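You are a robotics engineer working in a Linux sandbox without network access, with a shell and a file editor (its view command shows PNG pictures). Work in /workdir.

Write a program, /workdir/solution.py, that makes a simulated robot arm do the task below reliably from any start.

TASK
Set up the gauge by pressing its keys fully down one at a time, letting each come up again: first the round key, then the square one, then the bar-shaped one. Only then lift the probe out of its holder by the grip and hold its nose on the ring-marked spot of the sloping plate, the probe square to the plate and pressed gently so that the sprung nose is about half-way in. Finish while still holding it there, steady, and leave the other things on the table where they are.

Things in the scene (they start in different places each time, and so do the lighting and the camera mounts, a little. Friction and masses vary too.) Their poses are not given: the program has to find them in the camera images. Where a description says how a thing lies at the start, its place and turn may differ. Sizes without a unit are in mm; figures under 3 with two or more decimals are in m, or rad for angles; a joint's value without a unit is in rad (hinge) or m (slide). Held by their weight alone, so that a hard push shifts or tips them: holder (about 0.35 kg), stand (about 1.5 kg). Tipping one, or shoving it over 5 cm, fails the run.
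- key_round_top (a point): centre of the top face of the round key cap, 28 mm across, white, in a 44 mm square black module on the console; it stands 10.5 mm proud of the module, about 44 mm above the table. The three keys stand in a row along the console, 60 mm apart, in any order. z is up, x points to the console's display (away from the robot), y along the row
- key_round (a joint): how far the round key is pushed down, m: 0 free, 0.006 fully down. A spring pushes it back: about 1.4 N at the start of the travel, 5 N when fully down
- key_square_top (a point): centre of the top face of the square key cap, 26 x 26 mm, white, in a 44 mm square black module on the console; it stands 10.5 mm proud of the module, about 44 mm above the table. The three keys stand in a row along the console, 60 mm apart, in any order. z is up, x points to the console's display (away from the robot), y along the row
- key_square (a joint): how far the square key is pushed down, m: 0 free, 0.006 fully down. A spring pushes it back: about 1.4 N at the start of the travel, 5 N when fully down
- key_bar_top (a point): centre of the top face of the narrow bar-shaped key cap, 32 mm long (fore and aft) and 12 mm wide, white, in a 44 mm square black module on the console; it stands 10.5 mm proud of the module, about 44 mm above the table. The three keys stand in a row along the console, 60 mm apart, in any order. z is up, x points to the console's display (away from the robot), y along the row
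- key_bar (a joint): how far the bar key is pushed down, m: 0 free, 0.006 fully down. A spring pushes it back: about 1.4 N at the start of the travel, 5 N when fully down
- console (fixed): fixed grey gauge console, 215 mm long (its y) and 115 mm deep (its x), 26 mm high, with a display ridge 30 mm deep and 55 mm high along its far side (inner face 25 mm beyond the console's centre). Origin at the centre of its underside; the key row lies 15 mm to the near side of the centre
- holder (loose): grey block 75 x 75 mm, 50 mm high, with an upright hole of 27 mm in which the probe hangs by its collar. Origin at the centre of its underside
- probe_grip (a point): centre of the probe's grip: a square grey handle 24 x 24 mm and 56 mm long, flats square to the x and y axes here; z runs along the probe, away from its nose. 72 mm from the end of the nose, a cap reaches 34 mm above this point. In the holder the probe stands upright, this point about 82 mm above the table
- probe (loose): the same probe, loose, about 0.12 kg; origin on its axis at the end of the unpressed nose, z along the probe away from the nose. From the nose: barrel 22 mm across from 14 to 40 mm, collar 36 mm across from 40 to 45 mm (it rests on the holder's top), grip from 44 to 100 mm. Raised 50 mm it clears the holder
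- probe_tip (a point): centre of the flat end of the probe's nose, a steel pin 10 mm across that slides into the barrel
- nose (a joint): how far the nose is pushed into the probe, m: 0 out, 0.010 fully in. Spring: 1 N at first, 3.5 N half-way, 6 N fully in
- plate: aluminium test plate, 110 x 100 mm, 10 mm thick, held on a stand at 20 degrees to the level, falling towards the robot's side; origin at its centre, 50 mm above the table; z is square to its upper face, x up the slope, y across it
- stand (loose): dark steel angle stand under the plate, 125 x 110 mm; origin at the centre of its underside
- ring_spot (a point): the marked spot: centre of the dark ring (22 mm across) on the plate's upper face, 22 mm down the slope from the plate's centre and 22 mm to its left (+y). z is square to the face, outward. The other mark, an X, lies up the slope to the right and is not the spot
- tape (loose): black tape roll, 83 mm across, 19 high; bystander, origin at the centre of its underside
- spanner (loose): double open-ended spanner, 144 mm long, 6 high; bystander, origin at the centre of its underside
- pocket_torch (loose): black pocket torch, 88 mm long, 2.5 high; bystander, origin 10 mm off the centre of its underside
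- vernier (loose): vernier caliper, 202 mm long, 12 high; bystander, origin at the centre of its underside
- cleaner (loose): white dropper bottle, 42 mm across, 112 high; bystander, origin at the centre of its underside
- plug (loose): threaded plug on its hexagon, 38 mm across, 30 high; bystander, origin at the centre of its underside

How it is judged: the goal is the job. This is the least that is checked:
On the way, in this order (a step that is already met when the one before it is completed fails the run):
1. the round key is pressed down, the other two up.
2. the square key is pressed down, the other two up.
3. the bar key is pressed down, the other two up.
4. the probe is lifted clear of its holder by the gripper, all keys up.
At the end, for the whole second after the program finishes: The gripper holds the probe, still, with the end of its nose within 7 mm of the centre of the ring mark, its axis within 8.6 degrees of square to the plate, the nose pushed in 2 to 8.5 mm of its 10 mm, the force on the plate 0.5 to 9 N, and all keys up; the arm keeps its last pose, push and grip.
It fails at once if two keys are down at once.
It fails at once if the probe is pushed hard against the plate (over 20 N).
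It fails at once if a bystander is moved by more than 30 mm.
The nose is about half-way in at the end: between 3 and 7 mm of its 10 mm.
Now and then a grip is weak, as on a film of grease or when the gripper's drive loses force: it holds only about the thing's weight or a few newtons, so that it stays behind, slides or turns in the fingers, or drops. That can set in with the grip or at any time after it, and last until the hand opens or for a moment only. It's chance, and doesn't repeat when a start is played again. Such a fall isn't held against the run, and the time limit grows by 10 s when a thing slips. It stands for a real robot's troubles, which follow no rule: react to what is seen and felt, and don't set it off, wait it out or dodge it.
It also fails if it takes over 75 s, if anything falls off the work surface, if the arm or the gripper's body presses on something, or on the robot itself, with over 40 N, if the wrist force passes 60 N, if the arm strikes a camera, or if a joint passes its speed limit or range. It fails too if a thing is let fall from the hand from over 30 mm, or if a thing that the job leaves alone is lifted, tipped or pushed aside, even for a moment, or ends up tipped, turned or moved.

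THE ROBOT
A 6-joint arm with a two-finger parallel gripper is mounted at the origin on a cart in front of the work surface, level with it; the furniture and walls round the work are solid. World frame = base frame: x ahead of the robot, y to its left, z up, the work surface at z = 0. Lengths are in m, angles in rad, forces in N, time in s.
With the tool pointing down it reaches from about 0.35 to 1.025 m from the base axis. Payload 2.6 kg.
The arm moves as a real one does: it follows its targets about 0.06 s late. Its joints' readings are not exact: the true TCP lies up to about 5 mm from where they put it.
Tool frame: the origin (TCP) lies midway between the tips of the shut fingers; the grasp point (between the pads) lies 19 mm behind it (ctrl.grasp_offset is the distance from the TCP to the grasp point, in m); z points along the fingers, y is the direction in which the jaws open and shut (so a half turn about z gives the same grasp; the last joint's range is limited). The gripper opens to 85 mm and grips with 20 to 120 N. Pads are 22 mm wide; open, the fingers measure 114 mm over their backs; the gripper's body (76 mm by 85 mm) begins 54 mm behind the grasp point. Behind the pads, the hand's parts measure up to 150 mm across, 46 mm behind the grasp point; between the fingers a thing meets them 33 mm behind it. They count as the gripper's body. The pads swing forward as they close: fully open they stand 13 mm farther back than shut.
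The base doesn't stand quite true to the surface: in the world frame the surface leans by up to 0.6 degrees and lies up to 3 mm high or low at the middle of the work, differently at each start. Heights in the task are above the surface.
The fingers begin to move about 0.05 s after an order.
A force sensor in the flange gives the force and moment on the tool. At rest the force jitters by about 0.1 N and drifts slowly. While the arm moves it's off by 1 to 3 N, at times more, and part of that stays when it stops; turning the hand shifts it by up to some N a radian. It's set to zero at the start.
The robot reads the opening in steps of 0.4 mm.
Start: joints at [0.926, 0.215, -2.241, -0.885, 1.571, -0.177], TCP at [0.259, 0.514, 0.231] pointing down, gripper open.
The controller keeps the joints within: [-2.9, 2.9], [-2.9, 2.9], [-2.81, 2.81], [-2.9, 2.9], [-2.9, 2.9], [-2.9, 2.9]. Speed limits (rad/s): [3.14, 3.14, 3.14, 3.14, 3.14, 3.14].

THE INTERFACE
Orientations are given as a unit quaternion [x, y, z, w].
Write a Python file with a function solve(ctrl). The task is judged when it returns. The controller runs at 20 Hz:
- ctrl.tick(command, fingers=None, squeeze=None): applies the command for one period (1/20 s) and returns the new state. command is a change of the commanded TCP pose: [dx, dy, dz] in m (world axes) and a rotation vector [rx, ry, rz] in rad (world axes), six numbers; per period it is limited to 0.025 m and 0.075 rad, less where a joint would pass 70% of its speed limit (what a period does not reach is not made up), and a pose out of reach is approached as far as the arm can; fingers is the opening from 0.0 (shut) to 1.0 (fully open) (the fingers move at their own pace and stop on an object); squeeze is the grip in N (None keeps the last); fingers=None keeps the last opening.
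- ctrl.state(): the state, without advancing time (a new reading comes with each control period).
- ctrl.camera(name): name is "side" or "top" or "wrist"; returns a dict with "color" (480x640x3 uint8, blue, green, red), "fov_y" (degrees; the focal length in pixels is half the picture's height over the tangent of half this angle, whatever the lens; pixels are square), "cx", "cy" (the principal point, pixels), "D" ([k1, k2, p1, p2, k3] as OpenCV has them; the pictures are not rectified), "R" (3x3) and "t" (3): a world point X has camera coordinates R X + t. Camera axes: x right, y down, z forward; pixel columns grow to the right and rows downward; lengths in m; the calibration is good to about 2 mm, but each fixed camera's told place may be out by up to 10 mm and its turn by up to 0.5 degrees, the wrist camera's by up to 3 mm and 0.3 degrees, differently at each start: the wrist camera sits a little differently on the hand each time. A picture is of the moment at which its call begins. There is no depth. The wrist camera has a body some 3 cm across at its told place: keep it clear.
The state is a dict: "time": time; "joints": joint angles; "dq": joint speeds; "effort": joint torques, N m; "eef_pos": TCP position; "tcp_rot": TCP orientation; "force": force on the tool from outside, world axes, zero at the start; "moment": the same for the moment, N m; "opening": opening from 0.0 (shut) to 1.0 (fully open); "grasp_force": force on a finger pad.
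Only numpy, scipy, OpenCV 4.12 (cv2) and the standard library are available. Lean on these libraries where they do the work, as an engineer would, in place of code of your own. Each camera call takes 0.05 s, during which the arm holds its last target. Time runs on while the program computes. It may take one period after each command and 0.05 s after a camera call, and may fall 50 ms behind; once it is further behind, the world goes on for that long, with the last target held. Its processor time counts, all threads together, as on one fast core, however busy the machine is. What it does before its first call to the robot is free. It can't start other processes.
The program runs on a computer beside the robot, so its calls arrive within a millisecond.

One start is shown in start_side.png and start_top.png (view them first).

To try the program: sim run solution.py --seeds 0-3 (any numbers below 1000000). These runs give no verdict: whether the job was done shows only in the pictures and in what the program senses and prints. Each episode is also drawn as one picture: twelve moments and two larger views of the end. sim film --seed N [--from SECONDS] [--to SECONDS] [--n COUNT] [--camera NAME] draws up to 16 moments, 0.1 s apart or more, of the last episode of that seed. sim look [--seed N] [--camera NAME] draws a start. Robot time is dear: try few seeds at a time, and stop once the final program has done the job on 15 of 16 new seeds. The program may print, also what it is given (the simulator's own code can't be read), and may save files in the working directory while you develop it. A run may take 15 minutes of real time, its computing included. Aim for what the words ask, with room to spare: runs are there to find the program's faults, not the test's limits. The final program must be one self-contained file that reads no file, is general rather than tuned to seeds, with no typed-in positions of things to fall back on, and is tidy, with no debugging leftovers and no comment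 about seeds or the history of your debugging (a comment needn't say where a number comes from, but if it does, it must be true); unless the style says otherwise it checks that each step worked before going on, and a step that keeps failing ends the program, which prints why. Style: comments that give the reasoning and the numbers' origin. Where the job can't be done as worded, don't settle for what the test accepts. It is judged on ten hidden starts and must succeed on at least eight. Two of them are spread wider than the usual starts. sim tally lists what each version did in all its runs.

View /workdir/start_side.png

View /workdir/start_top.png

```bash
cd /workdir; ls -la; sim --help; nproc; python3 -c "import cv2, scipy; print(cv2.__version__, scipy.__version__)"
```

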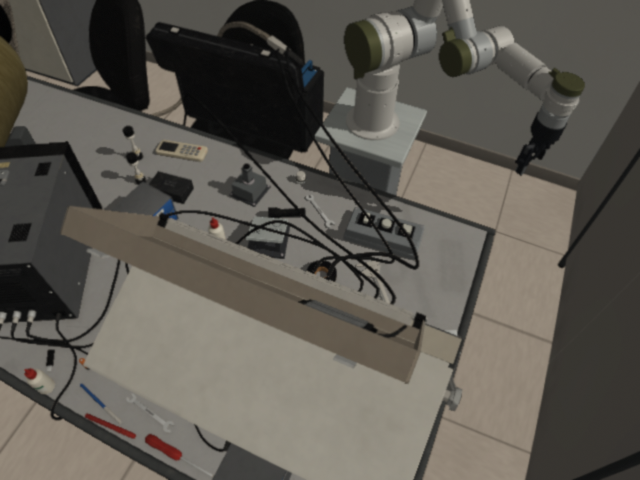

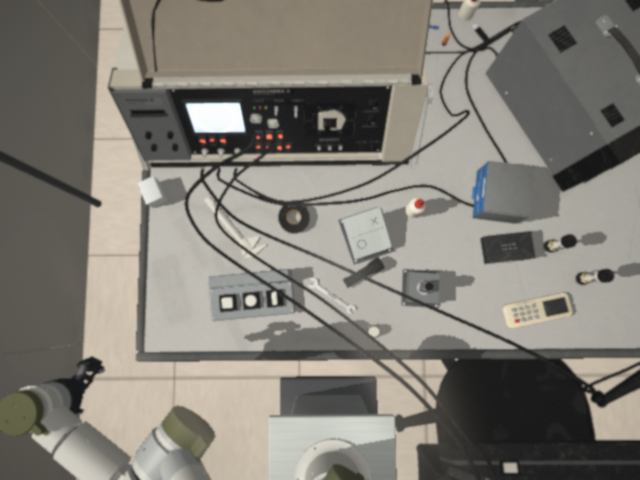

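```text
total 680
drwxr-xr-x  3 agent agent   4096 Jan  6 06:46 .
drwxr-xr-x 23 root  root    4096 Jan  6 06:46 ..
drwxr-xr-x  2 agent agent   4096 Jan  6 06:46 pics
-rw-r--r--  1 agent agent 324905 Jan  1  1970 start_side.png
-rw-r--r--  1 agent agent 352767 Jan  1  1970 start_top.png
usage: sim [-h] {run,look,film,tally} ...

positional arguments:
  {run,look,film,tally}

options:
  -h, --help            show this help message and exit
4
4.12.0 1.16.1
```

```bash
cd /workdir; for c in run look film tally; do sim $c --help; done; for s in 0 1 2 3 4 5; do sim look --seed $s --camera top; done; sim look --seed 0 --camera wrist; ls pics
```

```text
usage: sim run [-h] [--seeds SEEDS] [--film] program

positional arguments:
  program

options:
  -h, --help     show this help message and exit
  --seeds SEEDS
  --film
usage: sim look [-h] [--seed SEED] [--camera CAMERA]

options:
  -h, --help       show this help message and exit
  --seed SEED
  --camera CAMERA
usage: sim film [-h] [--seed SEED] [--from START] [--to STOP] [--n N]
                [--camera CAMERA]

options:
  -h, --help       show this help message and exit
  --seed SEED
  --from START
  --to STOP
  --n N
  --camera CAMERA
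usage: sim tally [-h] [program]

positional arguments:
  program

options:
  -h, --help  show this help message and exit
picture: /workdir/pics/look_1.png
picture: /workdir/pics/look_2.png
picture: /workdir/pics/look_3.png
picture: /workdir/pics/look_4.png
picture: /workdir/pics/look_5.png
picture: /workdir/pics/look_6.png
picture: /workdir/pics/look_7.png
look_1.png
look_2.png
look_3.png
look_4.png
look_5.png
look_6.png
look_7.png
```

```bash
cd /workdir; python3 -c "
import cv2,numpy as np
a=[cv2.imread(f'pics/look_{i}.png') for i in range(1,8)];print([x.shape for x in a])
cv2.imwrite('m.png',np.vstack([np.hstack(a[0:3]),np.hstack(a[3:6])]))"
cat > p0.py <<'E'
import numpy as np
def solve(ctrl):
    np.set_printoptions(precision=4,suppress=True)
    print(ctrl.state(), ctrl.grasp_offset, [a for a in dir(ctrl) if a[0]!='_'])
    for n in ('top','side','wrist'):
        c=ctrl.camera(n); R=np.array(c['R']);t=np.array(c['t'])
        print(n,{k:v for k,v in c.items() if k!='color'}, -R.T@t)
E
sim run p0.py --seeds 0
```

View /workdir/m.png

View /workdir/pics/look_7.png

```text
[(480, 640, 3), (480, 640, 3), (480, 640, 3), (480, 640, 3), (480, 640, 3), (480, 640, 3), (480, 640, 3)]
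seed 0: ran (1.45 s)
  peaks (forces smoothed over 0.04 s; joint_speed as a share of its limit): {'wrist_N': 0.39, 'joint_speed': 0.0}
  printed:
    {'time': 0.0, 'joints': array([ 0.9266,  0.221 , -2.2412, -0.8806,  1.5708, -0.1775]), 'dq': array([ 0.    ,  0.0027, -0.006 ,  0.0028, -0.0007, -0.0003]), 'effort': array([ -0.2851, -34.9212,  31.7909,  -6.5734,   0.0005,   0.0037]), 'eef_pos': array([0.2576, 0.5121, 0.2267]), 'tcp_rot': array([ 0.8514,  0.5244, -0.005 ,  0.002 ]), 'force': array([0., 0., 0.]), 'moment': array([-0.0001, -0.0012,  0.0007]), 'grasp_force': 0.0, 'opening': 1.0003747072599531} 0.0187 ['PlanningError', 'camera', 'grasp_offset', 'state', 'tick']
    top {'fov_y': 48.85198178446162, 'cx': 313.428182737298, 'cy': 236.3367069242154, 'D': array([0.0085, 0.    , 0.    , 0.    , 0.    ]), 'R': array([[-0.0002, -1.    , -0.0039],
           [-0.9915,  0.0007, -0.1304],
           [ 0.1304,  0.0038, -0.9915]]), 't': array([0.0431, 0.6149, 1.3159])} [0.4381 0.0377 1.3851]
    side {'fov_y': 52.44901897913845, 'cx': 315.5313914929508, 'cy': 231.55727301329145, 'D': array([-0.1,  0. ,  0. ,  0. ,  0. ]), 'R': array([[-0.4587,  0.8886,  0.0014],
           [ 0.7188,  0.3719, -0.5874],
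           [-0.5225, -0.2685, -0.8093]]), 't': array([ 0.2557, -0.3768,  1.6896])} [1.2709 0.3665 1.1456]
    wrist {'fov_y': 61.57546731089756, 'cx': 314.03361759688664, 'cy': 241.44278455779036, 'D': array([-0.035,  0.   ,  0.   ,  0.   ,  0.   ]), 'R': array([[ 0.8926, -0.4508, -0.0023],
           [-0.4259, -0.8449,  0.3237],
           [-0.1478, -0.2879, -0.9462]]), 't': array([0.0163, 0.5017, 0.5601])} [0.2819 0.5925 0.3676]
1 run
```

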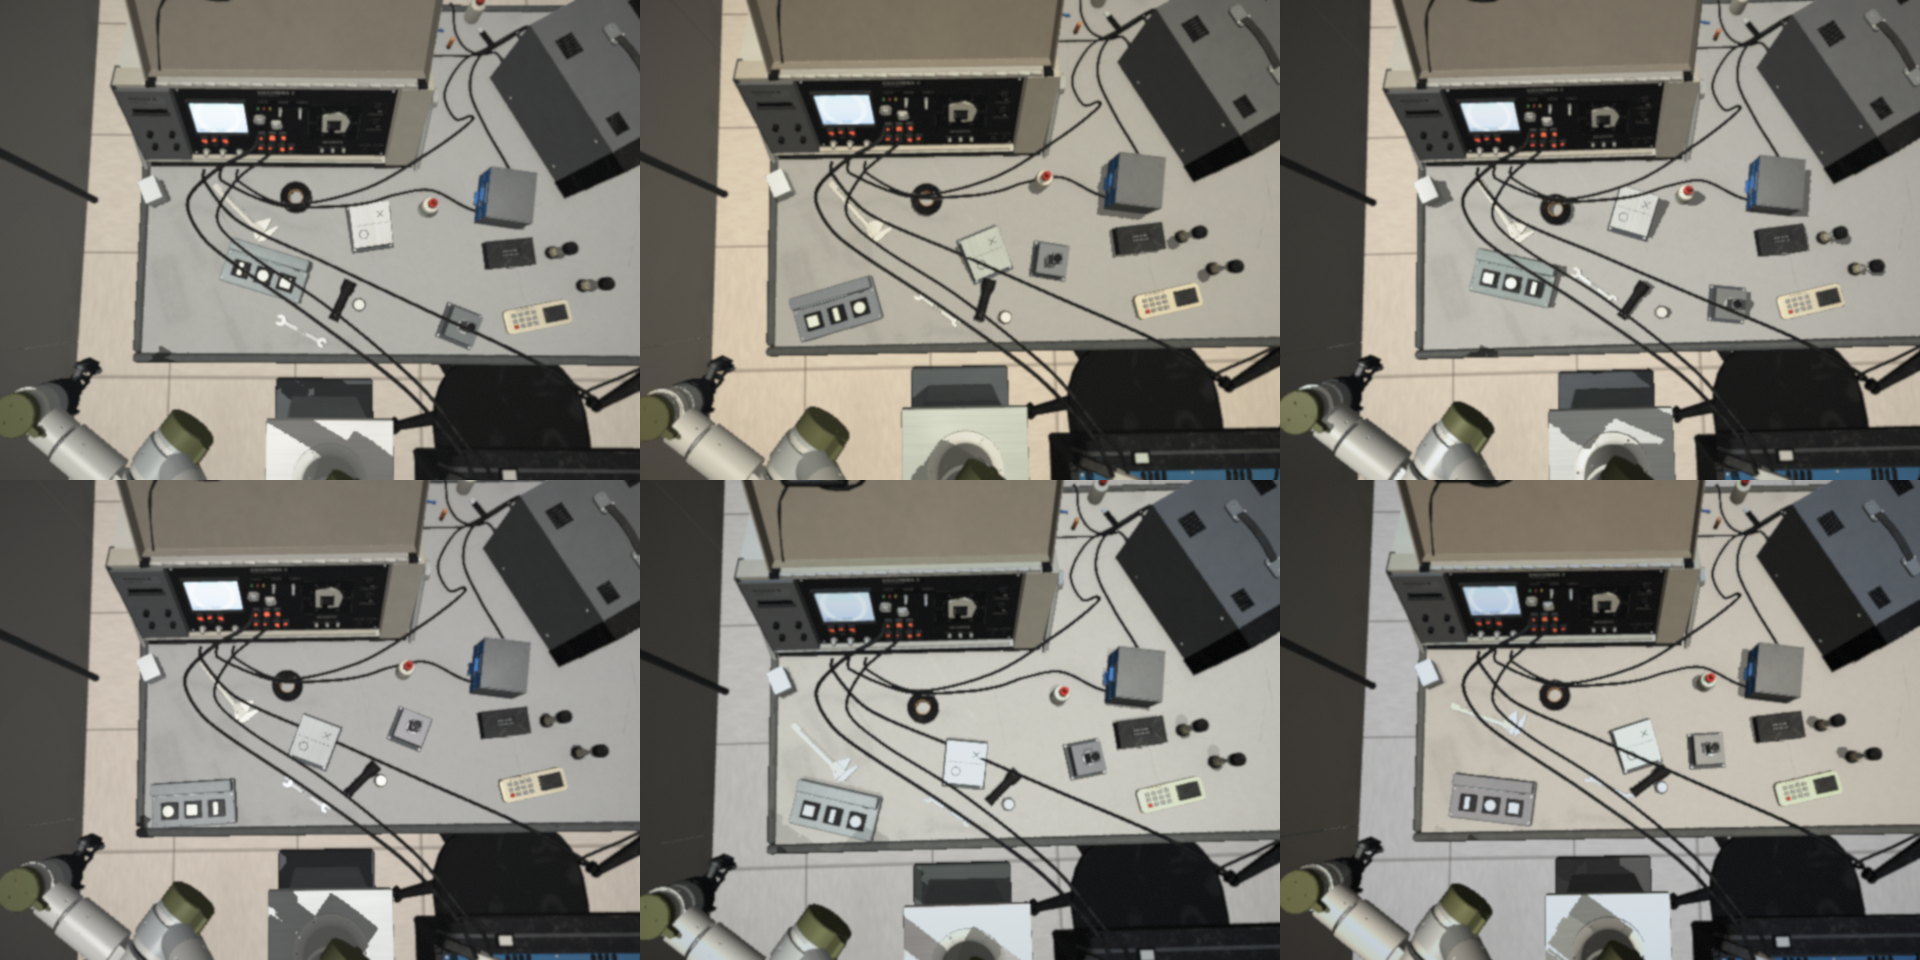

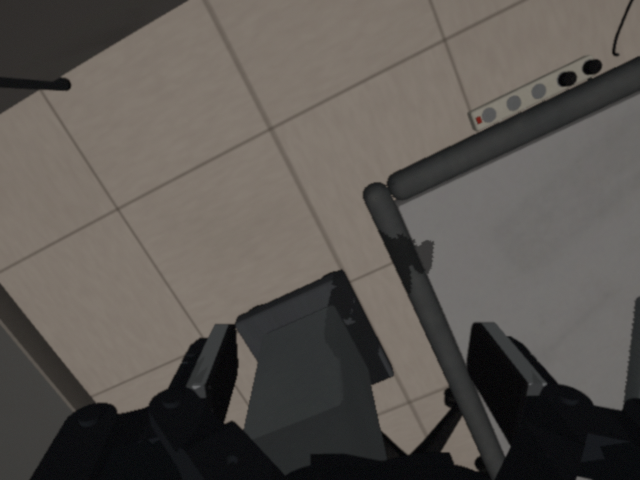

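```bash
cd /workdir; mkdir -p data; cat > p1.py <<'E'
import numpy as np, pickle, time, os
from scipy.spatial.transform import Rotation as Rot
def down(yaw): return Rot.from_euler('z',yaw)*Rot.from_euler('x',np.pi)
def solve(ctrl):
    np.set_printoptions(precision=4,suppress=True)
    D={'top':ctrl.camera('top'),'side':ctrl.camera('side'),'w':[],'log':[]}
    def move(p,R,f=None):
        s=ctrl.state(); p0=np.array(s['eef_pos']); dp=np.array(p)-p0; dr=(R*Rot.from_quat(s['tcp_rot']).inv()).as_rotvec()
        n=int(max(np.linalg.norm(dp)/0.012,np.linalg.norm(dr)/0.04,6))+1
        u=np.linspace(0,1,n+1); u=np.diff(u*u*(3-2*u))
        for k in u: D['log'].append(ctrl.tick(np.r_[dp*k,dr*k],fingers=f))
        for k in range(6): s=ctrl.tick(np.zeros(6)); D['log'].append(s); 
        print(s['time'],s['eef_pos']-p,(R*Rot.from_quat(s['tcp_rot']).inv()).as_rotvec(),s['force'],s['joints'])
        D['w'].append((ctrl.camera('wrist'),ctrl.state()))
    move([0.52,0.28,0.28],down(0))
    move([0.55,0.0,0.28],down(0))
    move([0.52,-0.25,0.28],down(0))
    move([0.52,-0.25,0.19],down(0),0.0)
    move([0.55,0.0,0.19],down(0))
    move([0.48,0.28,0.17],down(0))
    pickle.dump(D,open('data/s_%d.pkl'%len(os.listdir('data')),'wb'))
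E
sim run p1.py --seeds 0; sim run p1.py --seeds 1;  python3 -c "
import cv2,numpy as np,pickle
for k in (0,1):
  D=pickle.load(open(f'data/s_{k}.pkl','rb'));a=[w[0]['color'] for w in D['w']]
  cv2.imwrite(f'm{k}.png',np.vstack([np.hstack(a[0:3]),np.hstack(a[3:6])]))"
```

View /workdir/m0.png

View /workdir/m1.png

```text
seed 0: ran (9.9 s)
  peaks (forces smoothed over 0.04 s; joint_speed as a share of its limit): {'wrist_N': 4.01, 'joint_speed': 0.33}
  printed:
    1.9 [0.001  0.0012 0.0047] [0.0016 0.0109 0.0006] [ 7.6076 -6.339  -0.261 ] [ 0.3245  0.1431 -2.1388 -0.7209  1.5658  0.3251]
    3.45 [-0.0005 -0.0003 -0.0001] [ 0.0008 -0.0011  0.0009] [ 6.9922 -6.701  -0.2294] [-0.1859  0.0624 -2.2406 -0.7312  1.5698 -0.185 ]
    4.85 [0.0006 0.0004 0.0001] [-0.0005  0.0016 -0.001 ] [ 7.3144 -7.1217 -0.3569] [-0.6245  0.121  -2.1745 -0.7258  1.5722 -0.6255]
    5.6 [ 0.0012  0.     -0.0002] [-0.0018 -0.0001 -0.0011] [ 7.039  -6.8803  0.3156] [-0.6243  0.3184 -2.272  -1.0185  1.5722 -0.6255]
    7.0 [-0.0009  0.0013  0.0012] [ 0.0018  0.0029 -0.0015] [ 7.0746 -6.13   -0.2162] [-0.1831  0.27   -2.3508 -1.0532  1.5696 -0.1846]
    8.55 [-0.0009 -0.0014 -0.0016] [ 0.0022 -0.0041  0.0016] [ 7.0268 -6.8073 -0.4407] [ 0.3428  0.3393 -2.3489 -1.1128  1.5701  0.3444]
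seed 0 drawn, picture: /workdir/pics/film_2_0.png
1 run
seed 1: ran (9.9 s)
  peaks (forces smoothed over 0.04 s; joint_speed as a share of its limit): {'wrist_N': 4.22, 'joint_speed': 0.33}
  printed:
    1.9 [0.0023 0.0029 0.0039] [0.0015 0.0103 0.0007] [-6.3117 -0.5841  0.1536] [ 0.3265  0.1486 -2.1345 -0.7216  1.5661  0.3272]
    3.45 [-0.0006 -0.0003 -0.0002] [ 0.0011 -0.0014  0.0009] [-6.981   0.0387  0.1702] [-0.1859  0.0625 -2.2408 -0.7313  1.5695 -0.185 ]
    4.85 [0.0006 0.0004 0.    ] [-0.0006  0.0016 -0.001 ] [-6.0016 -0.2595  0.3704] [-0.6245  0.1211 -2.1745 -0.7257  1.5723 -0.6255]
    5.6 [ 0.0012  0.0001 -0.0002] [-0.0019 -0.     -0.0011] [-6.938   0.0283  0.3842] [-0.6243  0.3184 -2.272  -1.0186  1.5723 -0.6255]
    7.0 [-0.0009  0.0014  0.0012] [ 0.0018  0.0028 -0.0017] [-6.2998 -0.2576  0.1052] [-0.183   0.27   -2.3508 -1.0531  1.5695 -0.1846]
    8.55 [-0.0009 -0.0014 -0.0016] [ 0.0022 -0.0041  0.0016] [-6.8036 -0.4556  0.1638] [ 0.3427  0.3393 -2.3489 -1.1128  1.5701  0.3444]
seed 1 drawn, picture: /workdir/pics/film_3_1.png
1 run
```

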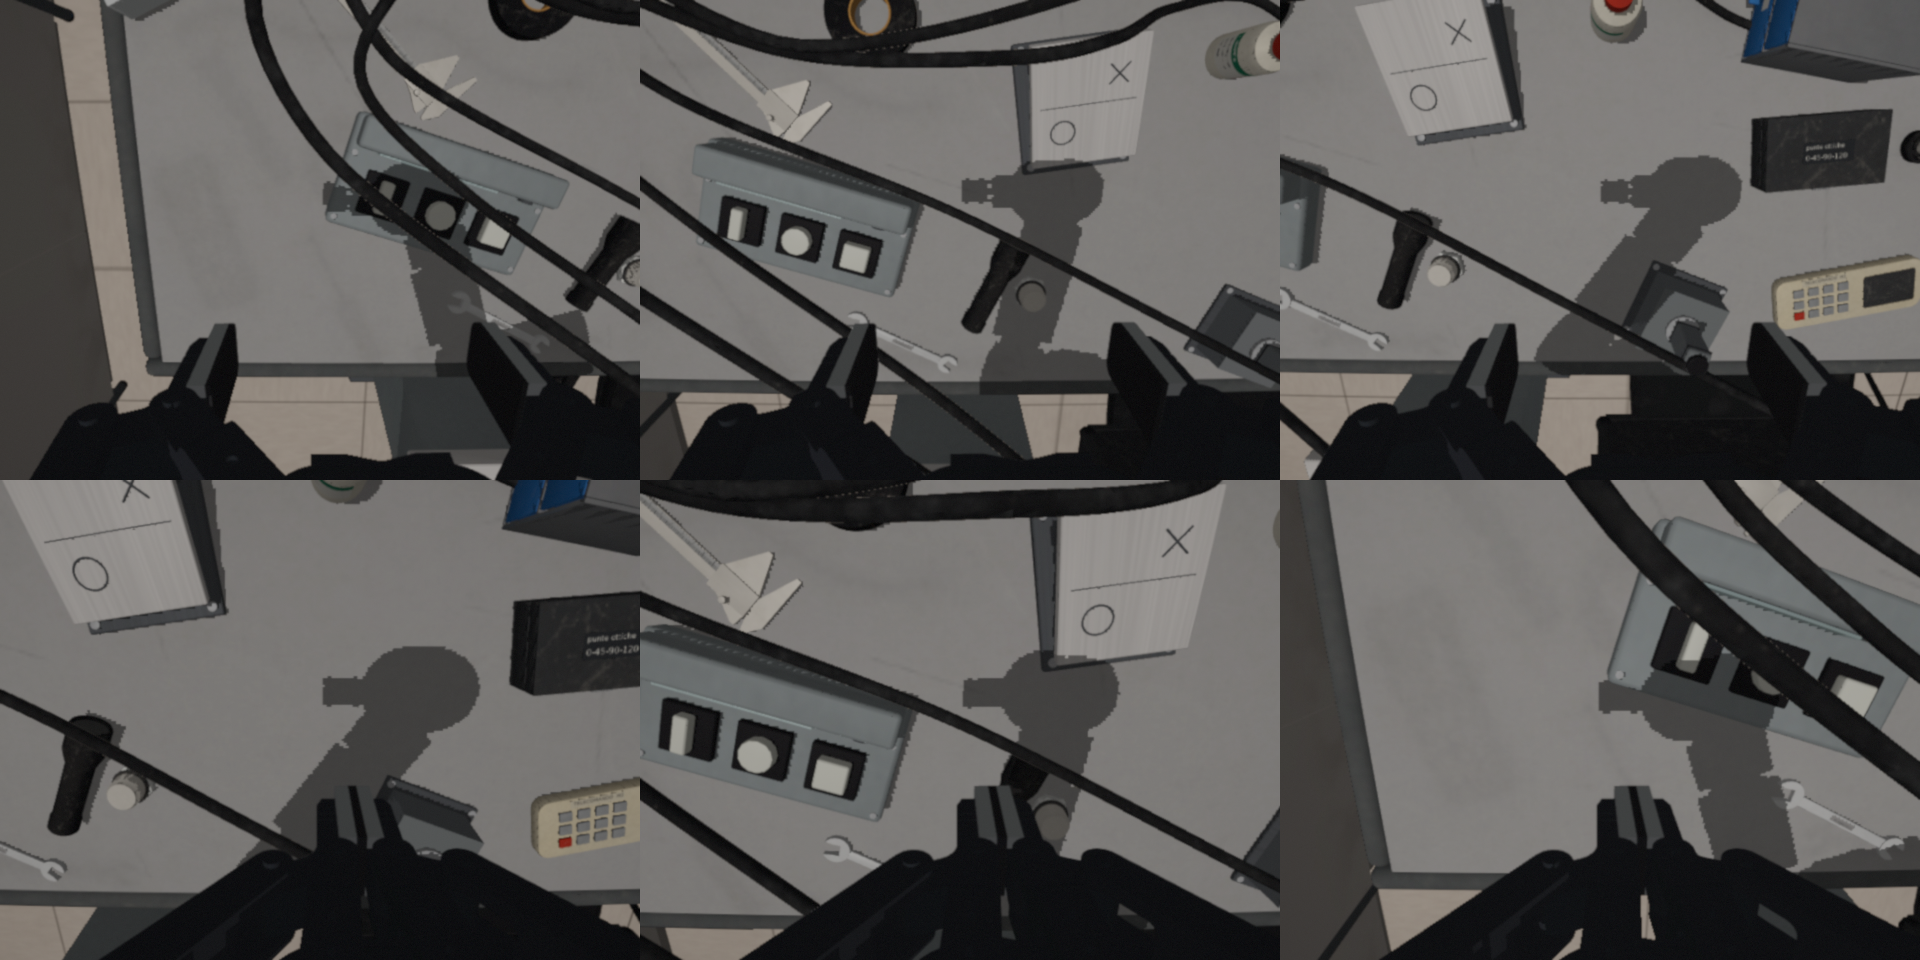

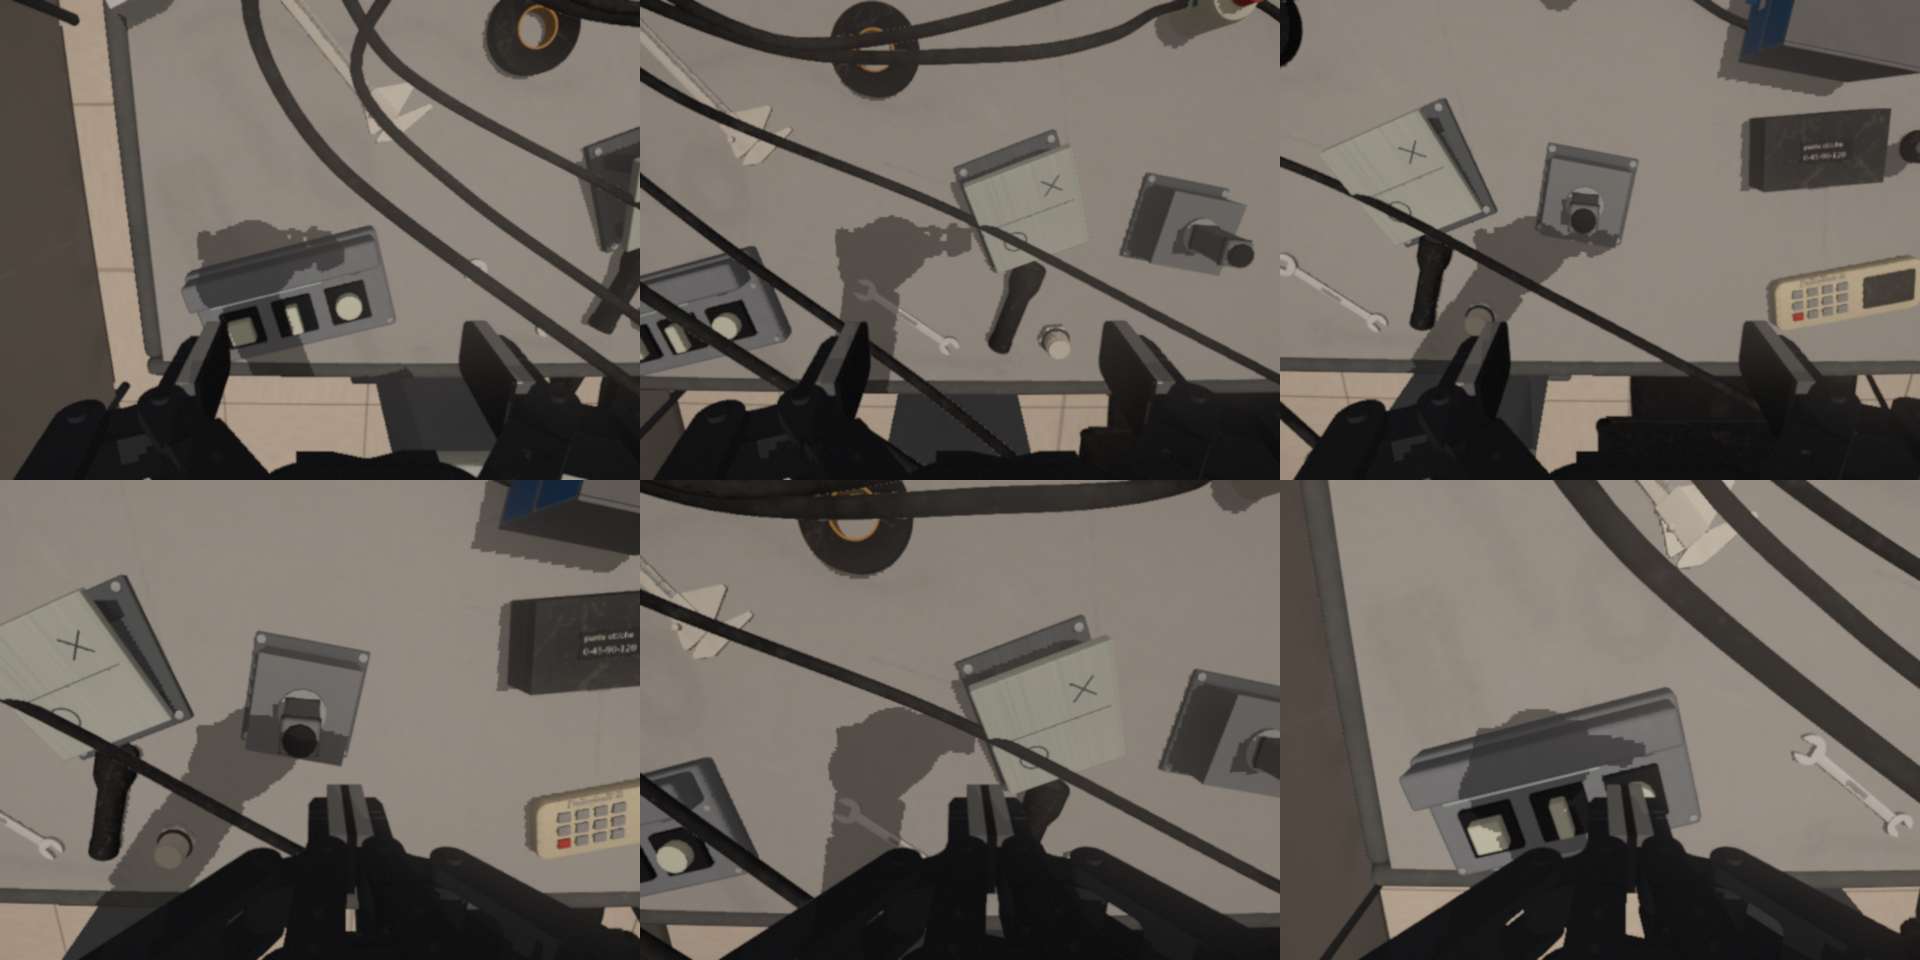

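```bash
cd /workdir; cat > u.py <<'E'
import numpy as np,cv2,pickle
from scipy.spatial.transform import Rotation as Rot
np.set_printoptions(precision=4,suppress=True,linewidth=150)
def K(c):
    f=240/np.tan(np.radians(c['fov_y'])/2); return np.array([[f,0,c['cx']],[0,f,c['cy']],[0,0,1]])
def ray(c,uv):
    n=cv2.undistortPoints(np.array(uv,float).reshape(1,1,2),K(c),np.array(c['D']))[0,0]
    R=np.array(c['R']);d=R.T@np.r_[n,1];return -R.T@c['t'],d/np.linalg.norm(d)
def hit(c,uv,z):
    o,d=ray(c,uv);return o+d*(z-o[2])/d[2]
def proj(c,P):
    return cv2.projectPoints(np.array(P,float).reshape(-1,3),cv2.Rodrigues(np.array(c['R']))[0],np.array(c['t']),K(c),np.array(c['D']))[0][:,0]
E
python3 -c "
from u import *
D=pickle.load(open('data/s_1.pkl','rb'));W=[w[0] for w in D['w']]
print('cap',hit(W[3],(299,261),.116),hit(W[2],(303,219),.116),hit(W[1],(600,253),.116))
print('ring',hit(W[1],(375,242),.047),hit(W[4],(393,277),.047),'X',hit(W[4],(443,209),.062))
print('keys',[hit(W[0],p,.044) for p in [(242,333),(293,320),(348,308)]])
print([hit(W[3],p,.006) for p in [(260,158),(363,178)]])
for k in (0,1):
  D=pickle.load(open(f'data/s_{k}.pkl','rb'))
  for c,s in D['w']:
    T=Rot.from_quat(s['tcp_rot']);print(T.inv().apply(-c['R'].T@c['t']-s['eef_pos']),Rot.from_matrix(c['R']@T.as_matrix()).as_rotvec(),proj(c,s['eef_pos']),c['fov_y'])
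for s in D['log'][:70]: print(round(s['time'],2),s['eef_pos'],s['force'])
"
```

```text
cap [ 0.5195 -0.2262  0.116 ] [ 0.5198 -0.2258  0.116 ] [ 0.5192 -0.2205  0.116 ]
ring [ 0.5061 -0.0452  0.047 ] [ 0.5076 -0.0448  0.047 ] X [ 0.565  -0.0732  0.062 ]
keys [array([0.3769, 0.3755, 0.044 ]), array([0.3926, 0.3202, 0.044 ]), array([0.4067, 0.262 , 0.044 ])]
[array([ 0.5652, -0.1914,  0.006 ]), array([ 0.5492, -0.2742,  0.006 ])]
[ 0.0812 -0.0149 -0.1419] [ 0.2496  0.2506 -1.5569] [[351.8946 323.4892]] 61.57546731089756
[ 0.0812 -0.0148 -0.1418] [ 0.25    0.2506 -1.5572] [[351.5791 323.4349]] 61.57546731089756
[ 0.0813 -0.015  -0.1419] [ 0.2497  0.2503 -1.5569] [[351.9056 323.7656]] 61.57546731089756
[ 0.0815 -0.0149 -0.1415] [ 0.2498  0.2509 -1.5568] [[351.9448 324.3294]] 61.57546731089756
[ 0.0813 -0.0149 -0.1423] [ 0.2491  0.2495 -1.5571] [[351.5433 323.5561]] 61.57546731089756
[ 0.0813 -0.0148 -0.1417] [ 0.2502  0.2502 -1.5572] [[351.2716 323.7928]] 61.57546731089756
[ 0.0811 -0.0149 -0.1418] [ 0.2498  0.2506 -1.557 ] [[351.6719 323.3495]] 61.57546731089756
[ 0.0812 -0.0149 -0.1418] [ 0.25    0.2506 -1.5572] [[351.6531 323.3853]] 61.57546731089756
[ 0.0813 -0.015  -0.1419] [ 0.2497  0.2503 -1.5569] [[351.9255 323.7647]] 61.57546731089756
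[ 0.0815 -0.0149 -0.1415] [ 0.2498  0.2509 -1.5568] [[351.9539 324.3262]] 61.57546731089756
[ 0.0813 -0.0149 -0.1423] [ 0.2491  0.2495 -1.5571] [[351.5584 323.5511]] 61.57546731089756
[ 0.0812 -0.0147 -0.1416] [ 0.2506  0.2503 -1.5572] [[351.1421 323.5663]] 61.57546731089756
0.15 [0.2562 0.5102 0.2275] [ 0.123   0.0953 -0.0441]
0.2 [0.2564 0.51   0.2278] [-0.9561  0.5298 -0.6953]
0.25 [0.2586 0.509  0.2289] [-1.0723  1.0249 -1.6209]
0.3 [0.2637 0.507  0.2313] [-1.0399  0.9294 -0.0281]
0.35 [0.2702 0.5034 0.234 ] [-1.1344  0.9651  0.8969]
0.4 [0.2775 0.4979 0.2361] [-0.6227  0.4518  1.1356]
0.45 [0.2856 0.4908 0.2376] [-1.5386  0.349   0.3797]
0.5 [0.2944 0.4829 0.2393] [-1.4884  1.208   0.6721]
0.55 [0.3044 0.4742 0.2413] [-1.1002  1.4739  0.996 ]
0.6 [0.3151 0.4649 0.2435] [-1.5893  0.2372 -0.1317]
0.65 [0.3266 0.4549 0.2459] [-1.8285 -0.1095 -1.3395]
0.7 [0.3386 0.4445 0.2483] [-1.794  -0.4076 -1.4685]
0.75 [0.351  0.4335 0.2508] [-1.7675  0.4864 -1.941 ]
0.8 [0.3631 0.4217 0.2526] [-2.7473 -1.3342  0.5085]
0.85 [0.3748 0.4093 0.2535] [-4.079  -1.6041 -0.846 ]
0.9 [0.3872 0.3974 0.2552] [-3.6491 -0.6499 -0.7221]
0.95 [0.4005 0.3861 0.258 ] [-3.3282 -1.1906 -0.2017]
1.0 [0.4137 0.3749 0.2609] [-4.018  -1.5358  1.497 ]
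1.05 [0.4267 0.3636 0.2635] [-5.2094 -1.5329  1.0216]
1.1 [0.4392 0.3527 0.266 ] [-5.6963 -1.0474 -0.5726]
1.15 [0.4512 0.3422 0.2691] [-5.9872 -1.8537 -2.0802]
1.2 [0.4628 0.3323 0.2729] [-5.1311 -1.0512 -0.7257]
1.25 [0.4739 0.3232 0.2765] [-5.1957 -1.29    0.8702]
1.3 [0.484  0.3146 0.279 ] [-5.8963 -1.1593  1.7923]
1.35 [0.4929 0.3066 0.2807] [-5.7634 -1.2964  0.3039]
1.4 [0.5008 0.2996 0.2821] [-5.1905 -0.857  -0.3615]
1.45 [0.5076 0.2937 0.2835] [-4.9139 -0.342  -0.5471]
1.5 [0.5134 0.2889 0.2845] [-6.1051 -1.2941 -0.3052]
1.55 [0.518  0.2855 0.285 ] [-5.7457 -0.6705  0.2683]
1.6 [0.5209 0.2833 0.2851] [-6.3489 -0.5842 -0.6472]
1.65 [0.522  0.2827 0.2848] [-6.3573 -0.42    0.1576]
1.7 [0.5218 0.283  0.2843] [-6.9826 -0.2293 -0.1385]
1.75 [0.5217 0.283  0.2839] [-7.0855 -0.3488 -0.0091]
1.8 [0.5219 0.2828 0.2837] [-6.8223 -0.8167  0.2674]
1.85 [0.522  0.283  0.2837] [-7.0025 -0.0369  0.2839]
1.9 [0.5223 0.2829 0.2839] [-6.3117 -0.5841  0.1536]
2.0 [0.5225 0.283  0.2838] [-6.7233 -0.4065  0.1687]
2.05 [0.5226 0.2827 0.2839] [-7.2768  1.0914  0.2517]
2.1 [0.524  0.28   0.2839] [-6.9051  1.9913  0.8765]
2.15 [0.5253 0.2733 0.2829] [-5.7557  2.0268  0.0029]
2.2 [0.5251 0.264  0.2814] [-5.9118  1.3546 -1.3729]
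2.25 [0.5255 0.2529 0.2807] [-5.7078  1.1476 -0.7764]
2.3 [0.5265 0.2401 0.2804] [-5.4197  0.9735  0.2179]
2.35 [0.5276 0.2259 0.2801] [-6.5425  0.7712  0.3246]
2.4 [0.5292 0.2106 0.2801] [-6.4996 -0.425   1.2137]
2.45 [0.5309 0.1942 0.2801] [-6.6828 -0.7817  0.3567]
2.5 [0.5325 0.1772 0.28  ] [-5.9707  0.6862  0.1146]
2.55 [0.5342 0.1596 0.2799] [-6.6206  0.3749 -0.7014]
2.6 [0.536  0.1418 0.2797] [-7.1097  0.4483  0.2622]
2.65 [0.5377 0.124  0.2796] [-6.2016  0.1622  0.9835]
2.7 [0.5394 0.1064 0.2794] [-6.6343 -1.2253  0.921 ]
2.75 [0.541  0.0893 0.2792] [-6.3697 -0.9349  1.363 ]
2.8 [0.5426 0.073  0.2791] [-6.7735 -1.0452  1.2334]
2.85 [0.5441 0.0576 0.2789] [-5.8419 -0.9705  0.2426]
2.9 [0.5455 0.0435 0.2788] [-6.785  -0.473  -0.2265]
2.95 [0.5463 0.0308 0.2789] [-7.477  -1.6037  0.1755]
3.0 [0.5469 0.02   0.2789] [-7.3996 -1.3397  0.0987]
3.05 [0.547  0.0111 0.2788] [-6.5892 -2.229  -0.5946]
3.1 [0.5471 0.0045 0.2788] [-6.8367 -1.4339 -0.0787]
3.15 [0.5473 0.0005 0.2789] [-6.4063 -1.2979  0.2721]
3.2 [ 0.5479 -0.0009  0.2791] [-6.0751 -0.9691 -0.1422]
3.25 [ 0.5484 -0.0004  0.2795] [-5.9364  0.2947 -0.5115]
3.3 [ 0.5488 -0.0003  0.2797] [-7.1938 -0.5809  0.135 ]
3.35 [ 0.5491 -0.0005  0.2798] [-6.8759 -1.1984  0.2164]
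3.4 [ 0.5492 -0.0002  0.2797] [-6.8521 -0.0586  0.4435]
3.45 [ 0.5494 -0.0003  0.2798] [-6.981   0.0387  0.1702]
3.55 [ 0.5496 -0.0002  0.2798] [-6.2478  0.2509 -0.0481]
3.6 [ 0.5497 -0.0005  0.2798] [-6.37    1.42   -0.8427]
3.65 [ 0.5497 -0.0041  0.28  ] [-6.8655  1.9082 -0.8663]
3.7 [ 0.5498 -0.0117  0.2801] [-6.3635  0.5872 -0.7874]
```

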